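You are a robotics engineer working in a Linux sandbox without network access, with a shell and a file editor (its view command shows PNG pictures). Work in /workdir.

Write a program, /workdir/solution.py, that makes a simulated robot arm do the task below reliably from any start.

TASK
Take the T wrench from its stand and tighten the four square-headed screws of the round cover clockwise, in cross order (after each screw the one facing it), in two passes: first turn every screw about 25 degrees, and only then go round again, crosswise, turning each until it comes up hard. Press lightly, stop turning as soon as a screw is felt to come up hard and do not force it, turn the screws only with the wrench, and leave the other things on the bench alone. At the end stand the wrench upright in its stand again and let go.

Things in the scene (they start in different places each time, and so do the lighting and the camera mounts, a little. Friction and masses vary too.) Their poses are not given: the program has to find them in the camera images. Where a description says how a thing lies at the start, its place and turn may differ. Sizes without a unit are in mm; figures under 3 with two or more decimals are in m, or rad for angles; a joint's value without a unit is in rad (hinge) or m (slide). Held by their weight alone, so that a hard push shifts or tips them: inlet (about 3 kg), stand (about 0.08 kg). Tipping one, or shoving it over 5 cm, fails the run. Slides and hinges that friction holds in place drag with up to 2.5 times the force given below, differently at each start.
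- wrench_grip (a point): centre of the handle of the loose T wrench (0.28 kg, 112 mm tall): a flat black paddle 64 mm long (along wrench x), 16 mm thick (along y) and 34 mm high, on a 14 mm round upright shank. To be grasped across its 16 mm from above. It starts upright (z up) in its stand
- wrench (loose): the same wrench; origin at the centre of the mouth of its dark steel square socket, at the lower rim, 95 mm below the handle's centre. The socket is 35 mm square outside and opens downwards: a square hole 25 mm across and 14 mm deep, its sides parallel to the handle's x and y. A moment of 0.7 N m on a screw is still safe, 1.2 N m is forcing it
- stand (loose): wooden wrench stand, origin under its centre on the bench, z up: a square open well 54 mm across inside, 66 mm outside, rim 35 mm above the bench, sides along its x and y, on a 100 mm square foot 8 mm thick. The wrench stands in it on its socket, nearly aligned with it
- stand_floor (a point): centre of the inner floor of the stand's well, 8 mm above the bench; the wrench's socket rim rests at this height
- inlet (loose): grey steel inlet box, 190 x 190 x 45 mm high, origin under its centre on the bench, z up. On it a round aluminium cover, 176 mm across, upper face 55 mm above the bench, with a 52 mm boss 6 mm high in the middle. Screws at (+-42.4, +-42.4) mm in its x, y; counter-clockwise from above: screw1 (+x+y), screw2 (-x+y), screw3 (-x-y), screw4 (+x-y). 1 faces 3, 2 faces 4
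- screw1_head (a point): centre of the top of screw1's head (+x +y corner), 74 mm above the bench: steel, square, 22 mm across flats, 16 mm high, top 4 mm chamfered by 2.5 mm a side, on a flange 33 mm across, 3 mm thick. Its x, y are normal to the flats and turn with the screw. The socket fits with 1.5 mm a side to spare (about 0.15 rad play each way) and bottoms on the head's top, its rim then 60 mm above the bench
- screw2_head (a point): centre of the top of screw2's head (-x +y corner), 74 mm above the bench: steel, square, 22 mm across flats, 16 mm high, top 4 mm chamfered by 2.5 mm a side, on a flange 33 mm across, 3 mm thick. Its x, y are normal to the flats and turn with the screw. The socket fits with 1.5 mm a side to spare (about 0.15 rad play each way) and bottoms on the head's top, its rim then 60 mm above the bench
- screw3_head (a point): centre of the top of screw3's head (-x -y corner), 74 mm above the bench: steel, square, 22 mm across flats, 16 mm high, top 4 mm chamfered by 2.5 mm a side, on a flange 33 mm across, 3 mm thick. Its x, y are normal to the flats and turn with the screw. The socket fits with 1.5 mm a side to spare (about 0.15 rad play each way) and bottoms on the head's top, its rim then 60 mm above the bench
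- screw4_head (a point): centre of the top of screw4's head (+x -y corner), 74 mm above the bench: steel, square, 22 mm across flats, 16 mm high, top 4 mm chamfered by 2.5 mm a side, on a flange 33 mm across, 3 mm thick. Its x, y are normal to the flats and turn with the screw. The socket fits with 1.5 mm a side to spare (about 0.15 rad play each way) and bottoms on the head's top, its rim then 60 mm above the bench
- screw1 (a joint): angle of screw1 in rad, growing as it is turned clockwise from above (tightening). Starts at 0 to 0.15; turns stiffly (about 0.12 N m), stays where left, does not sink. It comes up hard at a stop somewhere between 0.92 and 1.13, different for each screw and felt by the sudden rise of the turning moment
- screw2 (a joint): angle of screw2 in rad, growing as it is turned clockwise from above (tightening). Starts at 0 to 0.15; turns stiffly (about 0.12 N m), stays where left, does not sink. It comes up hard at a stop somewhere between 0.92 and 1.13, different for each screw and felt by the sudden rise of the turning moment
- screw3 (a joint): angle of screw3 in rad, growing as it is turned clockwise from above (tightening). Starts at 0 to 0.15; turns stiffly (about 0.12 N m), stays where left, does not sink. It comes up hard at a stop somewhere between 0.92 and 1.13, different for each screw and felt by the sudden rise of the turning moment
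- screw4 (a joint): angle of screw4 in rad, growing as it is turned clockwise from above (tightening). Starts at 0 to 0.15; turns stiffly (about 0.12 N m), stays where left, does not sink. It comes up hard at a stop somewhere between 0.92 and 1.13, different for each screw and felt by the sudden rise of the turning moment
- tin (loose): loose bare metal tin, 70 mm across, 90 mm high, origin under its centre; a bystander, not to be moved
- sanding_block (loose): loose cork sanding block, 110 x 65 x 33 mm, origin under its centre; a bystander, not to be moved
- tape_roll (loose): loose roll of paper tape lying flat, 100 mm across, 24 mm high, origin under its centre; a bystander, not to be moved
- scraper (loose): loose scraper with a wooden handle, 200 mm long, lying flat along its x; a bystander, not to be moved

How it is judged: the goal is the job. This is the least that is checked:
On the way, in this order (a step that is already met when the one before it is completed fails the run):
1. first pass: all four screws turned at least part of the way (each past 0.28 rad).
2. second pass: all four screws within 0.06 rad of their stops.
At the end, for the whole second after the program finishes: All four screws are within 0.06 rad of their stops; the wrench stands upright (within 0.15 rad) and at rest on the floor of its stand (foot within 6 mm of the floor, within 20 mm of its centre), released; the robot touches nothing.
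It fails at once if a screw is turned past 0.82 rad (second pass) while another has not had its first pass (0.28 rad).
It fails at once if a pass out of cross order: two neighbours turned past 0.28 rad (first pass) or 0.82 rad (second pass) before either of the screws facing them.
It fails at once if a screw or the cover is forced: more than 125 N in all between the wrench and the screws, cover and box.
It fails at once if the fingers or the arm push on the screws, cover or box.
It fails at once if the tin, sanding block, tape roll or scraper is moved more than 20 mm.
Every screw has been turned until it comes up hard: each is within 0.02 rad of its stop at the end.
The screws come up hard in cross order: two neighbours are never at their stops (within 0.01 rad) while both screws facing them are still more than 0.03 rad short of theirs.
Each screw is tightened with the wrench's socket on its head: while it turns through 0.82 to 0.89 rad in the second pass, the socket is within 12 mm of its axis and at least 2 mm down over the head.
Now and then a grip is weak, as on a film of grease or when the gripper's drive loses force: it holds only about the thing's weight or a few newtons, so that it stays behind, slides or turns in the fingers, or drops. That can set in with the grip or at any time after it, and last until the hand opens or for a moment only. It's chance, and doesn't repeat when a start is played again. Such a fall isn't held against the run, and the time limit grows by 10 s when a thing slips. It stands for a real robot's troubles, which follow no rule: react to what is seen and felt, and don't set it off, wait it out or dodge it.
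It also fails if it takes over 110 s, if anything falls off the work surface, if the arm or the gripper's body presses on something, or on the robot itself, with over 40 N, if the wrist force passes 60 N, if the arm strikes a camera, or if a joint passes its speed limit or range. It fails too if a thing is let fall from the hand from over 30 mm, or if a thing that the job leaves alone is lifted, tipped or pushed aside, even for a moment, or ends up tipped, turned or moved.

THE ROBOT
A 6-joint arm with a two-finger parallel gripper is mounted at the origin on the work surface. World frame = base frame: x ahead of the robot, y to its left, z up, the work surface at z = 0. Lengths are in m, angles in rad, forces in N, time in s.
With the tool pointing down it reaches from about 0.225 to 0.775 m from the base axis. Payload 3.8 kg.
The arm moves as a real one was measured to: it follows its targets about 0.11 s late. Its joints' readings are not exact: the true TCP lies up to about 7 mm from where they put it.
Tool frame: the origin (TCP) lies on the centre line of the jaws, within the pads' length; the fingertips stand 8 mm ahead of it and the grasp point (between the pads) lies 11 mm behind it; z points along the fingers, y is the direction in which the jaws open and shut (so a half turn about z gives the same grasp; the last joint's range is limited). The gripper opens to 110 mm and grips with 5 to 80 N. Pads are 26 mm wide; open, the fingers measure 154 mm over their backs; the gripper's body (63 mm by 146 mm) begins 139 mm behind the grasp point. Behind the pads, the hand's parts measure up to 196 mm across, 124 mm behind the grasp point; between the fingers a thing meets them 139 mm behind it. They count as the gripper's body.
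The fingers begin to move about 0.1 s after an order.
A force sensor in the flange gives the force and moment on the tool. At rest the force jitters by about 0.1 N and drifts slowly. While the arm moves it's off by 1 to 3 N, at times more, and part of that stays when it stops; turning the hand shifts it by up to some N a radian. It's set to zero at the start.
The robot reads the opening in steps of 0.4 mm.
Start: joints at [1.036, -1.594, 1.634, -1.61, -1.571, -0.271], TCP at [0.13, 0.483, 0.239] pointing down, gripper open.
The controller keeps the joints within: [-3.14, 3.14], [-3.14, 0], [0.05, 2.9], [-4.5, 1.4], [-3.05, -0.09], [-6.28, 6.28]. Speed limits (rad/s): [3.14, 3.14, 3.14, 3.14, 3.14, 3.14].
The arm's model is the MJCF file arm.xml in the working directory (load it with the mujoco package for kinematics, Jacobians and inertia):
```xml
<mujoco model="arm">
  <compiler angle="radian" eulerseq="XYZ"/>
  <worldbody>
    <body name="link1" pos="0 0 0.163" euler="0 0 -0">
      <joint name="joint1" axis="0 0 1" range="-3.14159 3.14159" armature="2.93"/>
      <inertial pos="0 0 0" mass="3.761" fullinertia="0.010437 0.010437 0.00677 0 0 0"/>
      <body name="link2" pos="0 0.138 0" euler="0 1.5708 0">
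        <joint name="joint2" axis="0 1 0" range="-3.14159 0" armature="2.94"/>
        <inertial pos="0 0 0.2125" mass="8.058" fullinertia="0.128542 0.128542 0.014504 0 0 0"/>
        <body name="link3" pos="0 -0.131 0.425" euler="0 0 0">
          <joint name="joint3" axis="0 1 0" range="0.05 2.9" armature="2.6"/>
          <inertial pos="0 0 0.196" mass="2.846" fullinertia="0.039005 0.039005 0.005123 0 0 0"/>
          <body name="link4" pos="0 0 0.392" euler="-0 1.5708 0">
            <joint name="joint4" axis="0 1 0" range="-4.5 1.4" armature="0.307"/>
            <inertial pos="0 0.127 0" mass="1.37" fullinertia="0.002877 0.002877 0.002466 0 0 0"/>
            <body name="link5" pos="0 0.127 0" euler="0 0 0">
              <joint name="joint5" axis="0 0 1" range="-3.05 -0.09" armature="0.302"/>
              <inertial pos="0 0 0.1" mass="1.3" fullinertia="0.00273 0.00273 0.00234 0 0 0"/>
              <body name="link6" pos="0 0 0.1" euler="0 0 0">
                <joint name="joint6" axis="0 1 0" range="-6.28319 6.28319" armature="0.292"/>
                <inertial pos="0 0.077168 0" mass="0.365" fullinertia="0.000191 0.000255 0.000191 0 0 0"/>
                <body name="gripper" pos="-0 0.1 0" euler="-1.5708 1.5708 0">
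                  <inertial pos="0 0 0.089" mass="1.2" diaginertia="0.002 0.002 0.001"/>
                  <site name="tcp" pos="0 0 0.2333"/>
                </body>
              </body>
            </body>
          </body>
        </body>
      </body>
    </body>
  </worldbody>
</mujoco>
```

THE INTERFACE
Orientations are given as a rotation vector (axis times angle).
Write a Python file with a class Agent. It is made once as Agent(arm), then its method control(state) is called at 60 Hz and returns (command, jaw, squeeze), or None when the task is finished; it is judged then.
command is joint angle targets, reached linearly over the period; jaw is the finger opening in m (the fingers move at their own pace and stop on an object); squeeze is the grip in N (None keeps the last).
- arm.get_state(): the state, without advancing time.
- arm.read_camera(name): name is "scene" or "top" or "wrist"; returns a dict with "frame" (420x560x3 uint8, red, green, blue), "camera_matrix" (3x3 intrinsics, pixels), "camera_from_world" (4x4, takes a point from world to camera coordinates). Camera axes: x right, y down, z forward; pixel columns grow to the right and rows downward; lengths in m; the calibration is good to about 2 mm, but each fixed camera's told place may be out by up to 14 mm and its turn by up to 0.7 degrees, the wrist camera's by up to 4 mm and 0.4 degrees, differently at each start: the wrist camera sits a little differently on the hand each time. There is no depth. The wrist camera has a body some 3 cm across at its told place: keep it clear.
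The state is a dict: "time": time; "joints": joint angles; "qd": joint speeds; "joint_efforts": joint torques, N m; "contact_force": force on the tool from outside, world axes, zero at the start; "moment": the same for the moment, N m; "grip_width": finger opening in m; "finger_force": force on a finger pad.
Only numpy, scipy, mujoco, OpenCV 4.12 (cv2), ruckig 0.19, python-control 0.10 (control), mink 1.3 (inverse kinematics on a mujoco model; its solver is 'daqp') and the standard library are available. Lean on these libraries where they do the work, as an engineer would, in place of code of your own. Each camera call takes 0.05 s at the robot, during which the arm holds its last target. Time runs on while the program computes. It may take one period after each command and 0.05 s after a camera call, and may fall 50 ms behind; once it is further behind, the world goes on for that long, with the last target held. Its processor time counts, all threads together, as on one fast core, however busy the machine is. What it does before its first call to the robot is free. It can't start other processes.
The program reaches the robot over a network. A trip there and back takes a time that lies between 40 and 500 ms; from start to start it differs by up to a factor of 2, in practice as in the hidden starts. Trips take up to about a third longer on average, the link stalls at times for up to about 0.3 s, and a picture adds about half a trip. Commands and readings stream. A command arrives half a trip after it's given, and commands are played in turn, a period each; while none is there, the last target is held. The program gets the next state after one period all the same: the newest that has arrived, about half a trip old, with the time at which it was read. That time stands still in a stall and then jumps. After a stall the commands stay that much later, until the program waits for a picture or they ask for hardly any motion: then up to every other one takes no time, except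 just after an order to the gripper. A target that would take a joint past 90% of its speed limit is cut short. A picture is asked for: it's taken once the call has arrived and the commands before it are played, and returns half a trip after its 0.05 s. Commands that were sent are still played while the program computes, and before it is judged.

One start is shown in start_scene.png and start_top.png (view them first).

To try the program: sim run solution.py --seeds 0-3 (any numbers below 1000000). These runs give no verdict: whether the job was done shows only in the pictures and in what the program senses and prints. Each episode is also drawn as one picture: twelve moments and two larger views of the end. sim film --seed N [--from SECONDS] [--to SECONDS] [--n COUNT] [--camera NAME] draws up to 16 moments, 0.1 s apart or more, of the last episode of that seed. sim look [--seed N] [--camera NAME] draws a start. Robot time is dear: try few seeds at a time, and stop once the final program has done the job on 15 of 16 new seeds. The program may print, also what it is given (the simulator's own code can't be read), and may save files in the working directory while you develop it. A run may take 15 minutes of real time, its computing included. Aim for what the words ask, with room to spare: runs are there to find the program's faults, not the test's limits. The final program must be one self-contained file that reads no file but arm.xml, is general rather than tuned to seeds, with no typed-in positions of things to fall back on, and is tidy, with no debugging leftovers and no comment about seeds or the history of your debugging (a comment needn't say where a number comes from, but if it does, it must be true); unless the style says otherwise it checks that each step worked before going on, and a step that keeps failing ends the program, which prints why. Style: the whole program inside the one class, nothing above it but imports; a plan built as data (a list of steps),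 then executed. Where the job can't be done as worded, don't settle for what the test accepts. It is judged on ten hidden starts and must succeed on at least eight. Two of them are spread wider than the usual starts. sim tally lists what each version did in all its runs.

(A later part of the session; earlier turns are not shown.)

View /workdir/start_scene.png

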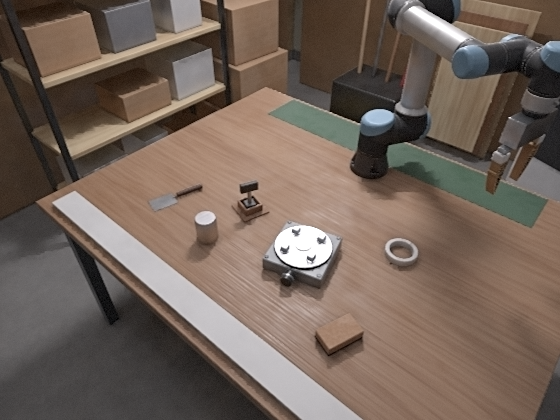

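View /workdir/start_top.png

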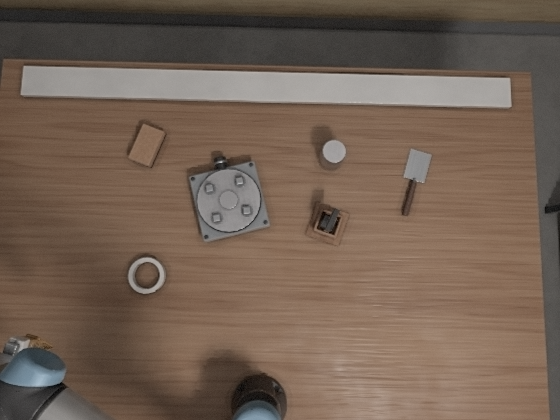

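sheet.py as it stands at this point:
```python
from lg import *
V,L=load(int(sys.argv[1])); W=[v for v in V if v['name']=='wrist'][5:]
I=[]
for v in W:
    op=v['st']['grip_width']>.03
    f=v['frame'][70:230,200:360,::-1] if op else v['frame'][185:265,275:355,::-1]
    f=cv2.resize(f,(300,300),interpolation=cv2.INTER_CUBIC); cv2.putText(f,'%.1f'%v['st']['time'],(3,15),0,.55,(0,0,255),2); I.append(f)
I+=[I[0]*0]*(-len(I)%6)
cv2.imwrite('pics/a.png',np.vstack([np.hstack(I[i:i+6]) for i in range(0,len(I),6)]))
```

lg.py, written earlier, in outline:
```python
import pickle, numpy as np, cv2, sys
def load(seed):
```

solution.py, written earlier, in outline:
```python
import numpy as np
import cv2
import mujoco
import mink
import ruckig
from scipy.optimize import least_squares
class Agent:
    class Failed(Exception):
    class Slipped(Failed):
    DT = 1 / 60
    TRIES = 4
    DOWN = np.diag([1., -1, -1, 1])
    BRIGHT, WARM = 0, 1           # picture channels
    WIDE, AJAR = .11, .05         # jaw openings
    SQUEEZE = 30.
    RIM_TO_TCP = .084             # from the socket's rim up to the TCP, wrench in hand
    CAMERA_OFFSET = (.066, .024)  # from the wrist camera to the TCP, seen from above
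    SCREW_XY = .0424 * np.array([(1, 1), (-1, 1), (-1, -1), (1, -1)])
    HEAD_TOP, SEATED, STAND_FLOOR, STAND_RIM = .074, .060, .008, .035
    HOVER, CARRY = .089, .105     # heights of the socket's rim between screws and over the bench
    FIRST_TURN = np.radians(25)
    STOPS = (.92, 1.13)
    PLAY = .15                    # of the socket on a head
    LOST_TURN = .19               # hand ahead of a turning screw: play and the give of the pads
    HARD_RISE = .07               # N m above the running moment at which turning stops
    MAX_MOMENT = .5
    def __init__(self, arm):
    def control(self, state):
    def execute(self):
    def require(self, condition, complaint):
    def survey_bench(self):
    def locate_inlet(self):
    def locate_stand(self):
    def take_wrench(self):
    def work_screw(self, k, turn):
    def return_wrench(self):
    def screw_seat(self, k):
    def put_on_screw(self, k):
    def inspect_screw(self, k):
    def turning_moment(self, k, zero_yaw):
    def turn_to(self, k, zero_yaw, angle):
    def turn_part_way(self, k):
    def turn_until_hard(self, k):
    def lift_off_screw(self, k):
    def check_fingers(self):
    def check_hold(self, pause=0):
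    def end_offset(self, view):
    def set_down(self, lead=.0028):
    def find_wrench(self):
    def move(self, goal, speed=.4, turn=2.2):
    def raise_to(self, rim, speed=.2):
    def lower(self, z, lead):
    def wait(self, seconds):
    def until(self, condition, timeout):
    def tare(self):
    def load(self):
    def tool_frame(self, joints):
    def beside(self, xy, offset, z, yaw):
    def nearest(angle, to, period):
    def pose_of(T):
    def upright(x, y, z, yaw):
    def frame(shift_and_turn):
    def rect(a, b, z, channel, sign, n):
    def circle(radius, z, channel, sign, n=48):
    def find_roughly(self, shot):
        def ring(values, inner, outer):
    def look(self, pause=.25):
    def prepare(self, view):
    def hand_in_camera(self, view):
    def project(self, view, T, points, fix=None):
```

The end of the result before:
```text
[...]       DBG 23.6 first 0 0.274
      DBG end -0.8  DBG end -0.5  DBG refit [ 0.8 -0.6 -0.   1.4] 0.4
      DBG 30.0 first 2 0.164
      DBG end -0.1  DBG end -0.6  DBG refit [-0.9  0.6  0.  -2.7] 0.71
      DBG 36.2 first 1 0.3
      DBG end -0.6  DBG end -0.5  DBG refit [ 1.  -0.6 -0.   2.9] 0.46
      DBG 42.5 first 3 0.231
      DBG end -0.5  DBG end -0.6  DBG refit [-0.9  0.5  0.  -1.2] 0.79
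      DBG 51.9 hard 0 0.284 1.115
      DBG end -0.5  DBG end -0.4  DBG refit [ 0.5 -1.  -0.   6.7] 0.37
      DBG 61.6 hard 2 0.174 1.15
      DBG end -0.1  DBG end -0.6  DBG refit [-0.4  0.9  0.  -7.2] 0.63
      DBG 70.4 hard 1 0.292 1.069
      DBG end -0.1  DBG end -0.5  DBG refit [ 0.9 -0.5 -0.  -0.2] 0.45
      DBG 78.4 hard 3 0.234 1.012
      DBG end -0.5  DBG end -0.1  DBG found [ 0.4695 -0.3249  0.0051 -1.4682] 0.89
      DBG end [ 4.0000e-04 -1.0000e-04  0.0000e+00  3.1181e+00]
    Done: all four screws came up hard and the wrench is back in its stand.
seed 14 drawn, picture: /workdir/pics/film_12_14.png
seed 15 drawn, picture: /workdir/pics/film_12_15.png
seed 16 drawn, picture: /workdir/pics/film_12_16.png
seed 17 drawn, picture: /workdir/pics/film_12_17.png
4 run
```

```bash
cd /workdir; python sheet.py 14; mv pics/a.png pics/c.png; python sheet.py 16; python lg.py 14 12 33 pics/b.png
```

View /workdir/pics/c.png

View /workdir/pics/a.png

View /workdir/pics/b.png

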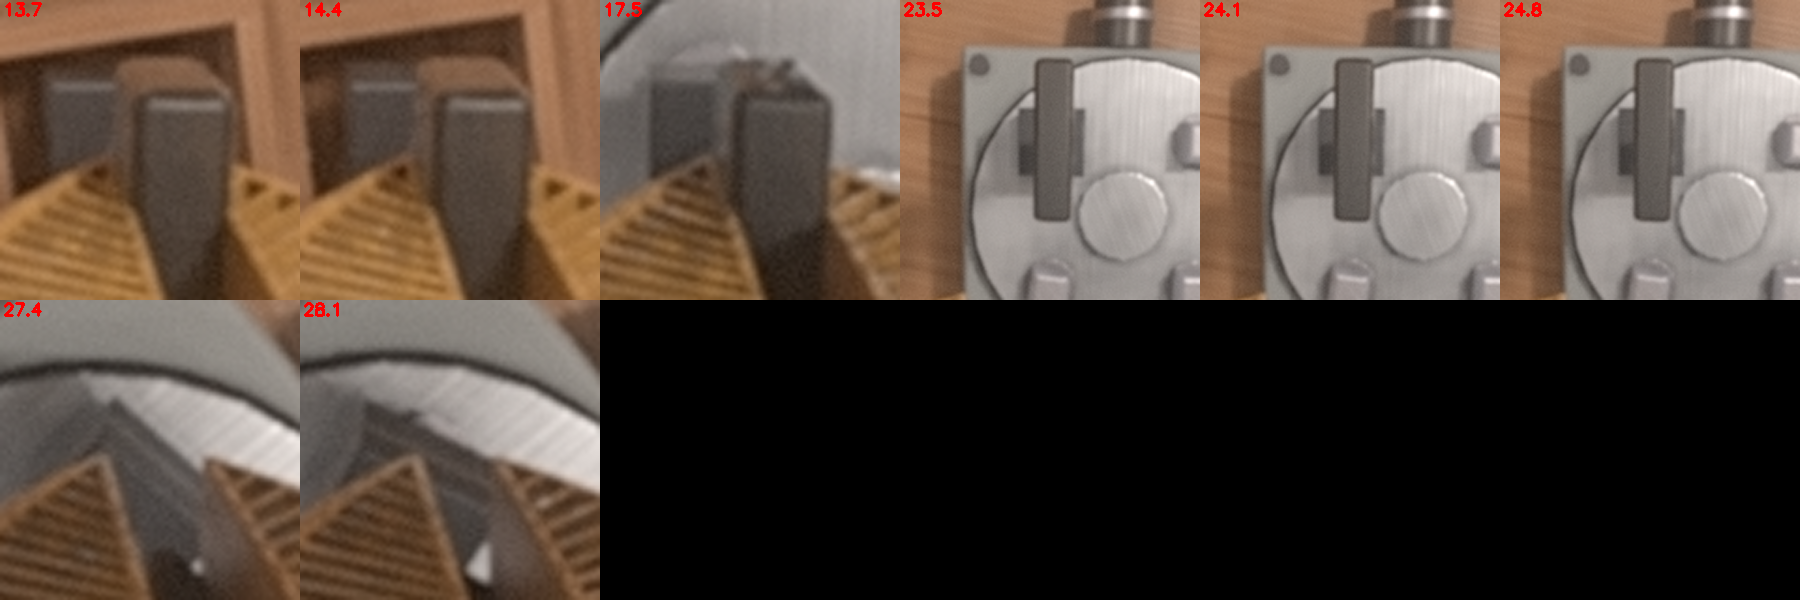

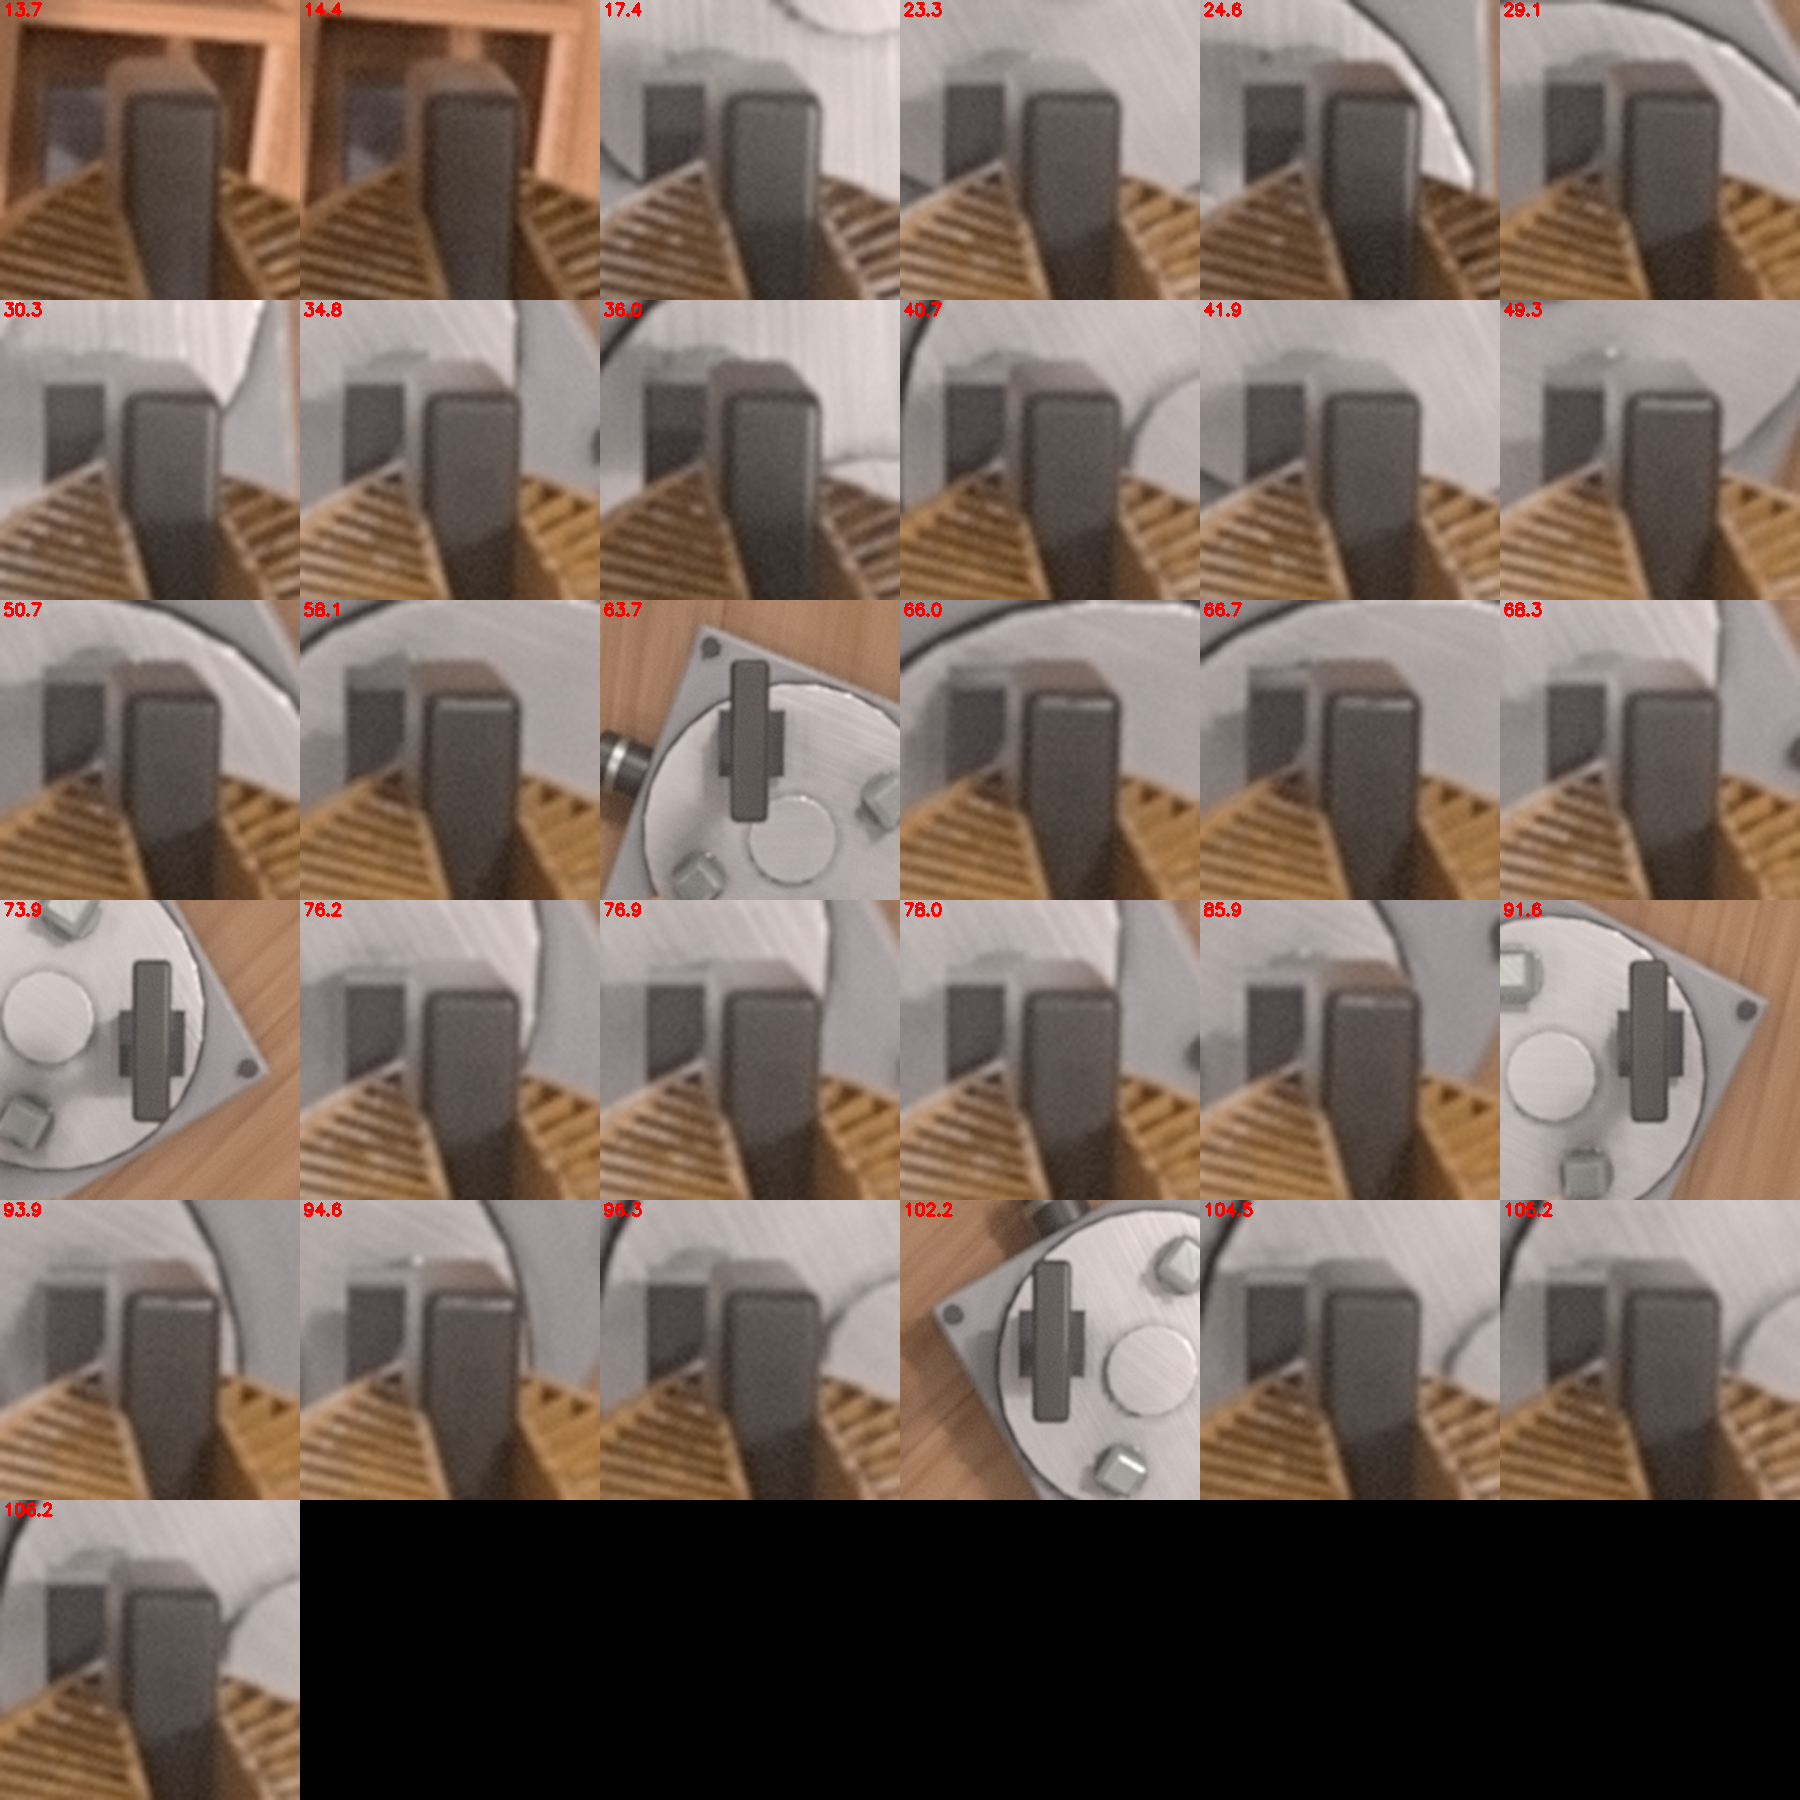

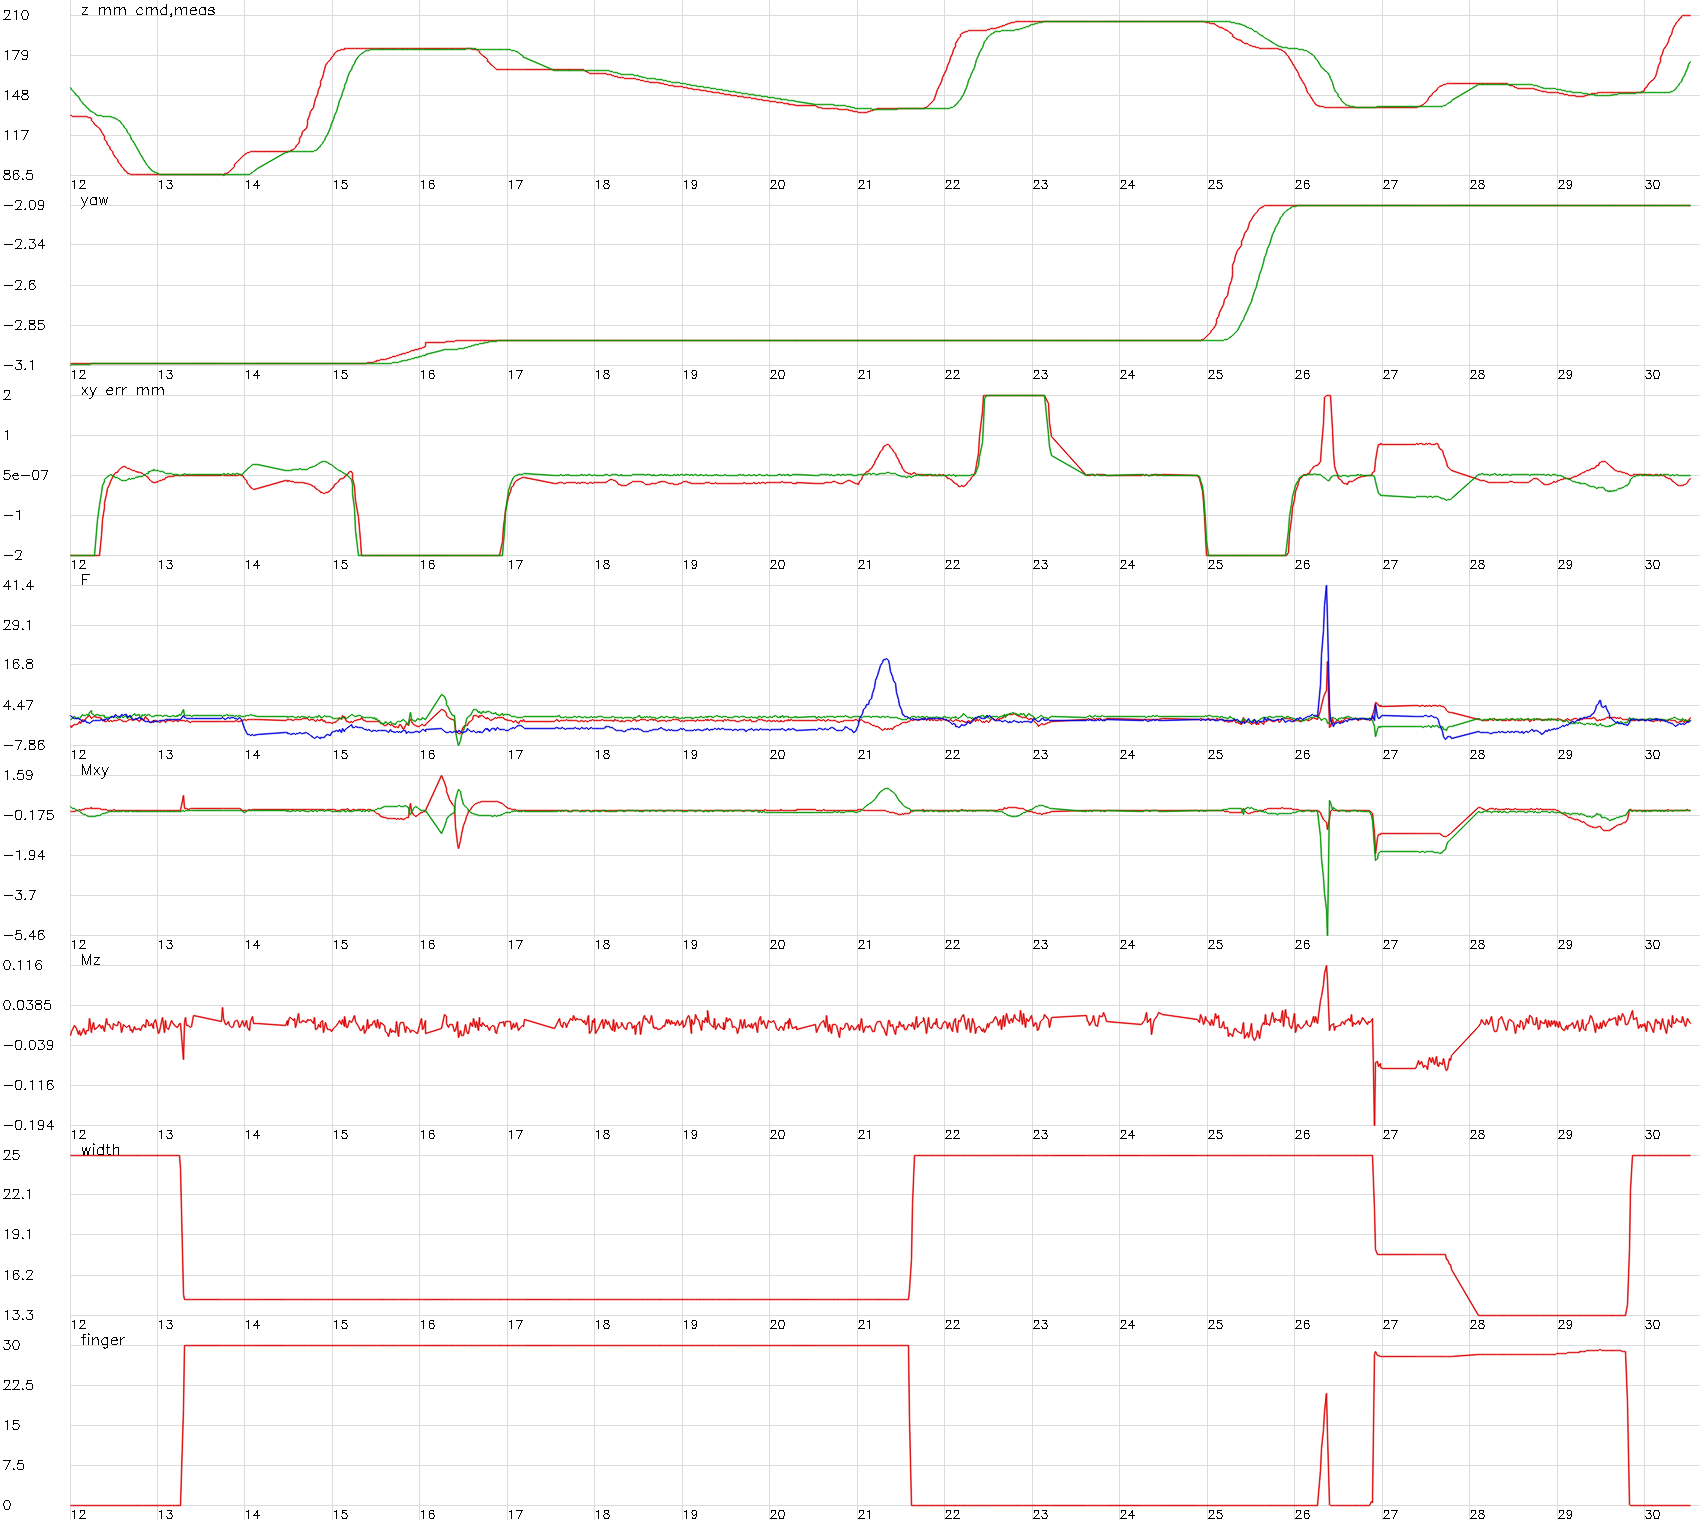

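```bash
cd /workdir; cat > t5.py <<'E'
from lg import *
import solution
class A:
    def get_state(s): return dict(joints=[1.036,-1.594,1.634,-1.61,-1.571,-.271],time=0)
def feats(s,w,slides):
    h=s.rect(.031,.0075,.111,0,1,24)
    def line(a,b,n,N): return np.c_[np.linspace(a,b,n),np.full(n,.111),np.tile([*N,0,0,1],(n,1))]
    G=[line((-.0315,-.005),(-.0315,.005),8,(-1,0)),line((-.027,.0075),(-.016,.0075),8,(0,1)),line((-.027,-.0075),(-.016,-.0075),8,(0,-1))]
    along=np.arange(-.003,.0031,.0003); out=[]
    for d in slides:
        T=w['hand']@s.upright(0,0,-.084-d,0); f=[]
        for g in G:
            l=np.log(s.sample(dict(w,image=w['whole']),T,g[:,:3]+along[:,None,None]*g[:,3:6],g).mean(1))
            r=np.clip(l[3:]-l[:-3],0,None); f.append(r/(np.linalg.norm(r)+.1))
        out.append(f)
    return np.array(out)
sl=np.arange(-.012,.04,.001)
for seed in sys.argv[1:]:
    s=solution.Agent(A()); V,L=load(seed); V=[v for v in V if v['name']=='wrist']; o=[]; ref=None
    # delay
    t=L['t']; lag=[np.mean(abs(L['meas'][k:,3]-L['cmd'][:len(t)-k,3])) for k in range(60)]
    for i,v in enumerate(V):
        s.pose=v['pose']; s.state=v['st']; s.mount_fix=v['fix']; w=s.prepare(v)
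        if v['st']['grip_width']<.03:
            F=feats(s,w,sl)
            if ref is None: ref=F[12]
            sc=(F*ref).sum(2); tot=sc.mean(1); i=tot.argmax()
            m=abs(L['t']-v['st']['time']-.05)<.06
            o.append('%d(%.2f/%.2f|%.1f)'%(round(sl[i]*1e3),tot[i],tot[abs(sl-sl[i])>.007].max(),L['ft'][m,2].mean() if m.any() else 9))
        else: ref=None; o.append('|')
    print(seed,'delay',np.argmin(lag)/60,*o)
E
python t5.py 9912 13 14 15 16 17
```

```bash
cd /workdir; cat > t6.py <<'E'
from lg import *
import solution
class A:
    def get_state(s): return dict(joints=[1.036,-1.594,1.634,-1.61,-1.571,-.271],time=0)
for seed in sys.argv[1:]:
    s=solution.Agent(A()); V,L=load(seed); V=[v for v in V if v['name']=='wrist']; o=[]
    for i,v in enumerate(V):
        s.pose=v['pose']; s.state=v['st']; s.mount_fix=v['fix']; w=s.prepare(v)
        if i<3 or v['st']['grip_width']<.1: continue
        z=.004 if v['pose'][2]<.18 else .056
        seat=np.r_[s.beside(v['pose'][:2],(-.066,-.024),z,v['pose'][3])]; r=[]
        full=s.rect(.0315,.0075,.111,0,1,12); 
        for name,cues,c in (('old',s.handle_cues,.3),('b',s.handle_edges,.3),('b.12',s.handle_edges,.12),('w',s.rect(.031,.0075,.111,1,1,10),.3)):
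            st,sc=s.search([w],cues,seat,.02,.002,np.arange(0,np.pi,.06),c); T,q=s.fit([w],s.handle_edges,s.upright(*st),(0,0),(.004,.002)); d=s.pose_of(T)-seat
            r.append('%s: %5.1f %5.1f %5.2f sc %.2f q %.2f'%(name,d[0]*1e3,d[1]*1e3,s.nearest(d[3],0,np.pi),sc,q))
        print(seed,'%5.1f'%v['st']['time'],' | '.join(r))
E
python t6.py 13 14 15 16 17
```

```text
9912 delay 0.3 | | | | | 0(0.56/0.24|-0.1) 0(0.59/0.27|-3.2) -1(0.61/0.28|-2.4) -2(0.61/0.34|-3.0) -2(0.61/0.30|-2.8) -1(0.61/0.29|-2.7) -2(0.59/0.32|-3.2) -1(0.59/0.30|-3.1) -1(0.61/0.28|-2.5) 0(0.61/0.29|-2.9) |
13 delay 0.3 | | | | | 0(0.68/0.28|1.1) 0(0.65/0.30|-3.5) -1(0.67/0.34|-1.7) 0(0.68/0.35|-2.3) 0(0.67/0.33|-2.1) 0(0.67/0.34|-2.7) | 0(0.77/0.43|0.8) 0(0.77/0.43|-2.6) -1(0.78/0.45|-2.6) -1(0.76/0.44|-2.3) 0(0.78/0.42|-2.5) -1(0.76/0.48|-2.8) 0(0.77/0.43|-2.6) 0(0.76/0.44|-3.3) 0(0.77/0.43|-2.3) 1(0.75/0.43|-2.8) -1(0.77/0.46|-2.0) 0(0.75/0.40|-2.9) 0(0.77/0.45|-2.6) 0(0.74/0.44|-2.6) -1(0.75/0.43|-2.0) |
14 delay 0.31666666666666665 | | | | | 0(0.58/0.20|0.3) 0(0.54/0.24|-4.3) 0(0.55/0.35|-2.7) | | | 2(0.29/0.16|0.9) 11(0.25/0.15|-4.0)
15 delay 0.36666666666666664 | | | | | 0(0.48/0.24|0.8) 0(0.43/0.28|-2.3) 0(0.47/0.29|-1.9) 0(0.48/0.31|-2.6) 1(0.45/0.26|-2.1) | 0(0.71/0.32|0.3) 0(0.69/0.37|-2.5) 1(0.70/0.33|-2.3) 1(0.70/0.35|-2.8) 0(0.69/0.40|-2.6) 0(0.70/0.37|-2.6) 0(0.67/0.38|-2.1) 1(0.66/0.37|-2.4) 1(0.70/0.35|-2.2) 0(0.67/0.38|-2.7) 1(0.70/0.35|-2.0) 0(0.66/0.39|-2.5) 0(0.70/0.39|-1.8) -1(0.66/0.37|-2.8) 1(0.67/0.36|-2.3) 1(0.66/0.36|-2.5) 0(0.62/0.32|-1.6) |
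16 delay 0.3 | | | | | 0(0.63/0.31|0.6) 0(0.51/0.35|-2.8) 1(0.58/0.32|-1.6) 1(0.61/0.34|-2.6) 0(0.57/0.37|-2.2) 2(0.60/0.32|-2.5) 0(0.58/0.35|-2.3) 1(0.60/0.33|-2.7) 0(0.55/0.36|-2.2) 2(0.56/0.33|-2.7) 1(0.61/0.33|-2.5) 2(0.60/0.30|-2.7) 2(0.59/0.33|-2.5) 3(0.58/0.31|-2.5) | 0(0.71/0.36|0.2) 0(0.71/0.36|-2.8) -1(0.68/0.36|-1.9) | 0(0.70/0.38|0.5) 0(0.70/0.39|-2.4) 0(0.70/0.38|-2.8) 1(0.59/0.40|-2.5) | 0(0.72/0.35|0.6) 0(0.68/0.35|-2.6) -2(0.61/0.40|-2.4) | 0(0.69/0.38|0.6) 0(0.67/0.39|-2.6) -1(0.62/0.42|-2.6)
17 delay 0.35 | | | | | 0(0.72/0.31|0.2) 0(0.71/0.31|-2.8) -2(0.61/0.42|-1.9) -1(0.61/0.42|-2.7) -1(0.62/0.40|-2.4) 0(0.64/0.41|-2.5) -2(0.62/0.40|-2.2) -1(0.63/0.41|-2.5) -1(0.62/0.39|-2.4) -1(0.63/0.42|-2.3) -1(0.61/0.42|-2.4) -1(0.65/0.37|-2.3) 0(0.63/0.41|-2.3) 0(0.65/0.37|-2.5) -1(0.63/0.41|-2.2) 0(0.67/0.38|-3.0) -1(0.66/0.43|-2.3) 0(0.66/0.40|-2.9) 0(0.69/0.36|-2.0) |
```

```text
13   8.9 old:   3.8  -0.4 -0.31 sc 0.65 q 0.83 | b:   3.8  -0.4 -0.31 sc 0.77 q 0.83 | b.12:   3.8  -0.4 -0.31 sc 0.85 q 0.83 | w:   4.2   0.8 -0.36 sc 0.66 q 0.92
13  11.4 old:  -0.5   0.2  0.03 sc 0.72 q 0.89 | b:  -0.5   0.1  0.03 sc 0.68 q 0.89 | b.12:  -0.5   0.1  0.03 sc 0.82 q 0.89 | w:  -0.2   1.5 -0.03 sc 0.70 q 0.86
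13  37.2 old:   4.6 -14.3 -0.53 sc 0.26 q 0.22 | b:   0.2   1.3 -0.03 sc 0.98 q 1.00 | b.12:   0.2   1.3 -0.03 sc 1.00 q 1.00 | w:  16.2 -18.1 -1.10 sc 0.50 q 0.25
13  97.1 old:   0.7  -0.3  0.01 sc 0.63 q 0.89 | b:  -8.7  -5.7  0.33 sc 0.52 q 0.33 | b.12:  -8.7  -5.7  0.33 sc 0.79 q 0.33 | w:   0.7  -0.3  0.01 sc 0.67 q 0.89
14   8.9 old:   7.9   4.8  0.04 sc 0.57 q 0.89 | b:   7.9   4.9  0.04 sc 0.65 q 0.89 | b.12:   7.9   4.9  0.04 sc 0.82 q 0.89 | w:   7.8   4.8  0.05 sc 0.66 q 0.89
14  11.5 old:   0.9  -1.5  0.06 sc 0.53 q 0.78 | b:  15.8 -13.2 -0.02 sc 0.53 q 0.67 | b.12:  15.8 -13.5 -0.03 sc 0.77 q 0.64 | w:   0.8  -0.1  0.00 sc 0.66 q 0.81
14  23.5 old:   6.0  13.9  0.86 sc 0.26 q 0.36 | b:  -0.5   0.4 -0.00 sc 0.99 q 0.97 | b.12:  -0.5   0.4 -0.00 sc 1.00 q 0.97 | w:   3.5  14.5  0.00 sc 0.35 q 0.28
14  24.1 old:   6.0  13.9  0.85 sc 0.25 q 0.25 | b:  -0.5   0.4 -0.00 sc 0.99 q 0.97 | b.12:  -0.5   0.4 -0.00 sc 1.00 q 0.97 | w:  -1.6  13.5  0.01 sc 0.35 q 0.19
14  24.8 old:   5.8  13.9  0.85 sc 0.25 q 0.25 | b:  -0.5   0.3  0.00 sc 0.98 q 0.97 | b.12:  -0.5   0.3  0.00 sc 1.00 q 0.97 | w:  -1.7  13.4  0.00 sc 0.35 q 0.19
15   9.7 old:   6.5  -0.2 -0.01 sc 0.57 q 0.94 | b:   6.5  -0.2 -0.01 sc 0.88 q 0.94 | b.12:   6.5  -0.2 -0.01 sc 0.89 q 0.94 | w:   6.4  -0.4 -0.00 sc 0.49 q 0.83
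15  12.4 old:   0.8   1.8  0.02 sc 0.64 q 0.89 | b:   0.2   5.8  0.19 sc 0.56 q 0.69 | b.12:   0.2   5.8  0.19 sc 0.73 q 0.69 | w:   0.8   1.8  0.02 sc 0.66 q 0.89
15  33.8 old:  -0.7  -1.1  0.12 sc 0.39 q 0.72 | b:   0.8   0.8  0.00 sc 0.85 q 1.00 | b.12:   0.7   0.8  0.00 sc 0.98 q 1.00 | w:  19.1 -13.3 -1.47 sc 0.49 q 0.28
15 100.9 old:   1.0  -0.3 -0.03 sc 0.63 q 0.86 | b:  -7.9  -0.3  0.16 sc 0.62 q 0.56 | b.12:  -7.2  -0.2  0.19 sc 0.75 q 0.50 | w:   1.0  -0.3 -0.03 sc 0.71 q 0.86
16   8.7 old:  -2.2  -0.6  0.43 sc 0.65 q 0.92 | b:  -2.2  -0.6  0.43 sc 0.64 q 0.92 | b.12:  -2.2  -0.6  0.43 sc 0.83 q 0.92 | w:  -2.2  -0.6  0.43 sc 0.75 q 0.92
16  11.5 old:  -0.8   0.5 -0.04 sc 0.67 q 0.89 | b:   0.4  -2.3 -0.16 sc 0.55 q 0.75 | b.12:  -0.8   0.4 -0.04 sc 0.76 q 0.89 | w:  -0.8   0.5 -0.04 sc 0.73 q 0.86
16  63.7 old:   1.1   0.1  0.01 sc 0.29 q 1.00 | b:   1.1   0.1  0.01 sc 0.98 q 1.00 | b.12:   1.1   0.1  0.01 sc 1.00 q 1.00 | w:  16.0 -10.2 -0.01 sc 0.36 q 0.11
16  73.9 old:   0.2   0.1  0.00 sc 0.33 q 1.00 | b:   0.2   0.1  0.00 sc 1.00 q 1.00 | b.12:   0.2   0.1  0.00 sc 1.00 q 1.00 | w: -11.9 -18.9  0.24 sc 0.39 q 0.03
16  91.6 old:   1.3   0.4  0.02 sc 0.30 q 1.00 | b:   1.3   0.4  0.02 sc 0.98 q 1.00 | b.12:   1.3   0.4  0.02 sc 1.00 q 1.00 | w:  -8.8 -20.6  0.78 sc 0.39 q 0.06
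16 102.2 old:   0.1   0.2  0.00 sc 0.30 q 1.00 | b:   0.1   0.2  0.00 sc 0.99 q 1.00 | b.12:   0.1   0.2  0.00 sc 1.00 q 1.00 | w:   9.6  17.1  0.27 sc 0.37 q 0.19
17   9.2 old:   3.7  -0.1  0.17 sc 0.66 q 0.64 | b:   3.7  -0.1  0.17 sc 0.74 q 0.67 | b.12: -10.5  -8.7 -1.47 sc 0.81 q 0.50 | w:   3.3   2.0  0.16 sc 0.68 q 0.86
17  11.9 old:  -0.4   0.0 -0.03 sc 0.70 q 0.78 | b:  -0.2  -0.7  0.00 sc 0.77 q 0.81 | b.12:  -0.2  -0.7  0.00 sc 0.82 q 0.81 | w:  -0.5   0.4 -0.05 sc 0.70 q 0.86
17  87.9 old:   0.5  -0.1 -0.03 sc 0.67 q 0.89 | b:   0.5  -0.1 -0.03 sc 0.63 q 0.89 | b.12: -12.0 -12.7 -0.05 sc 0.87 q 0.58 | w:  -6.3  -2.0  0.26 sc 0.66 q 0.39
```

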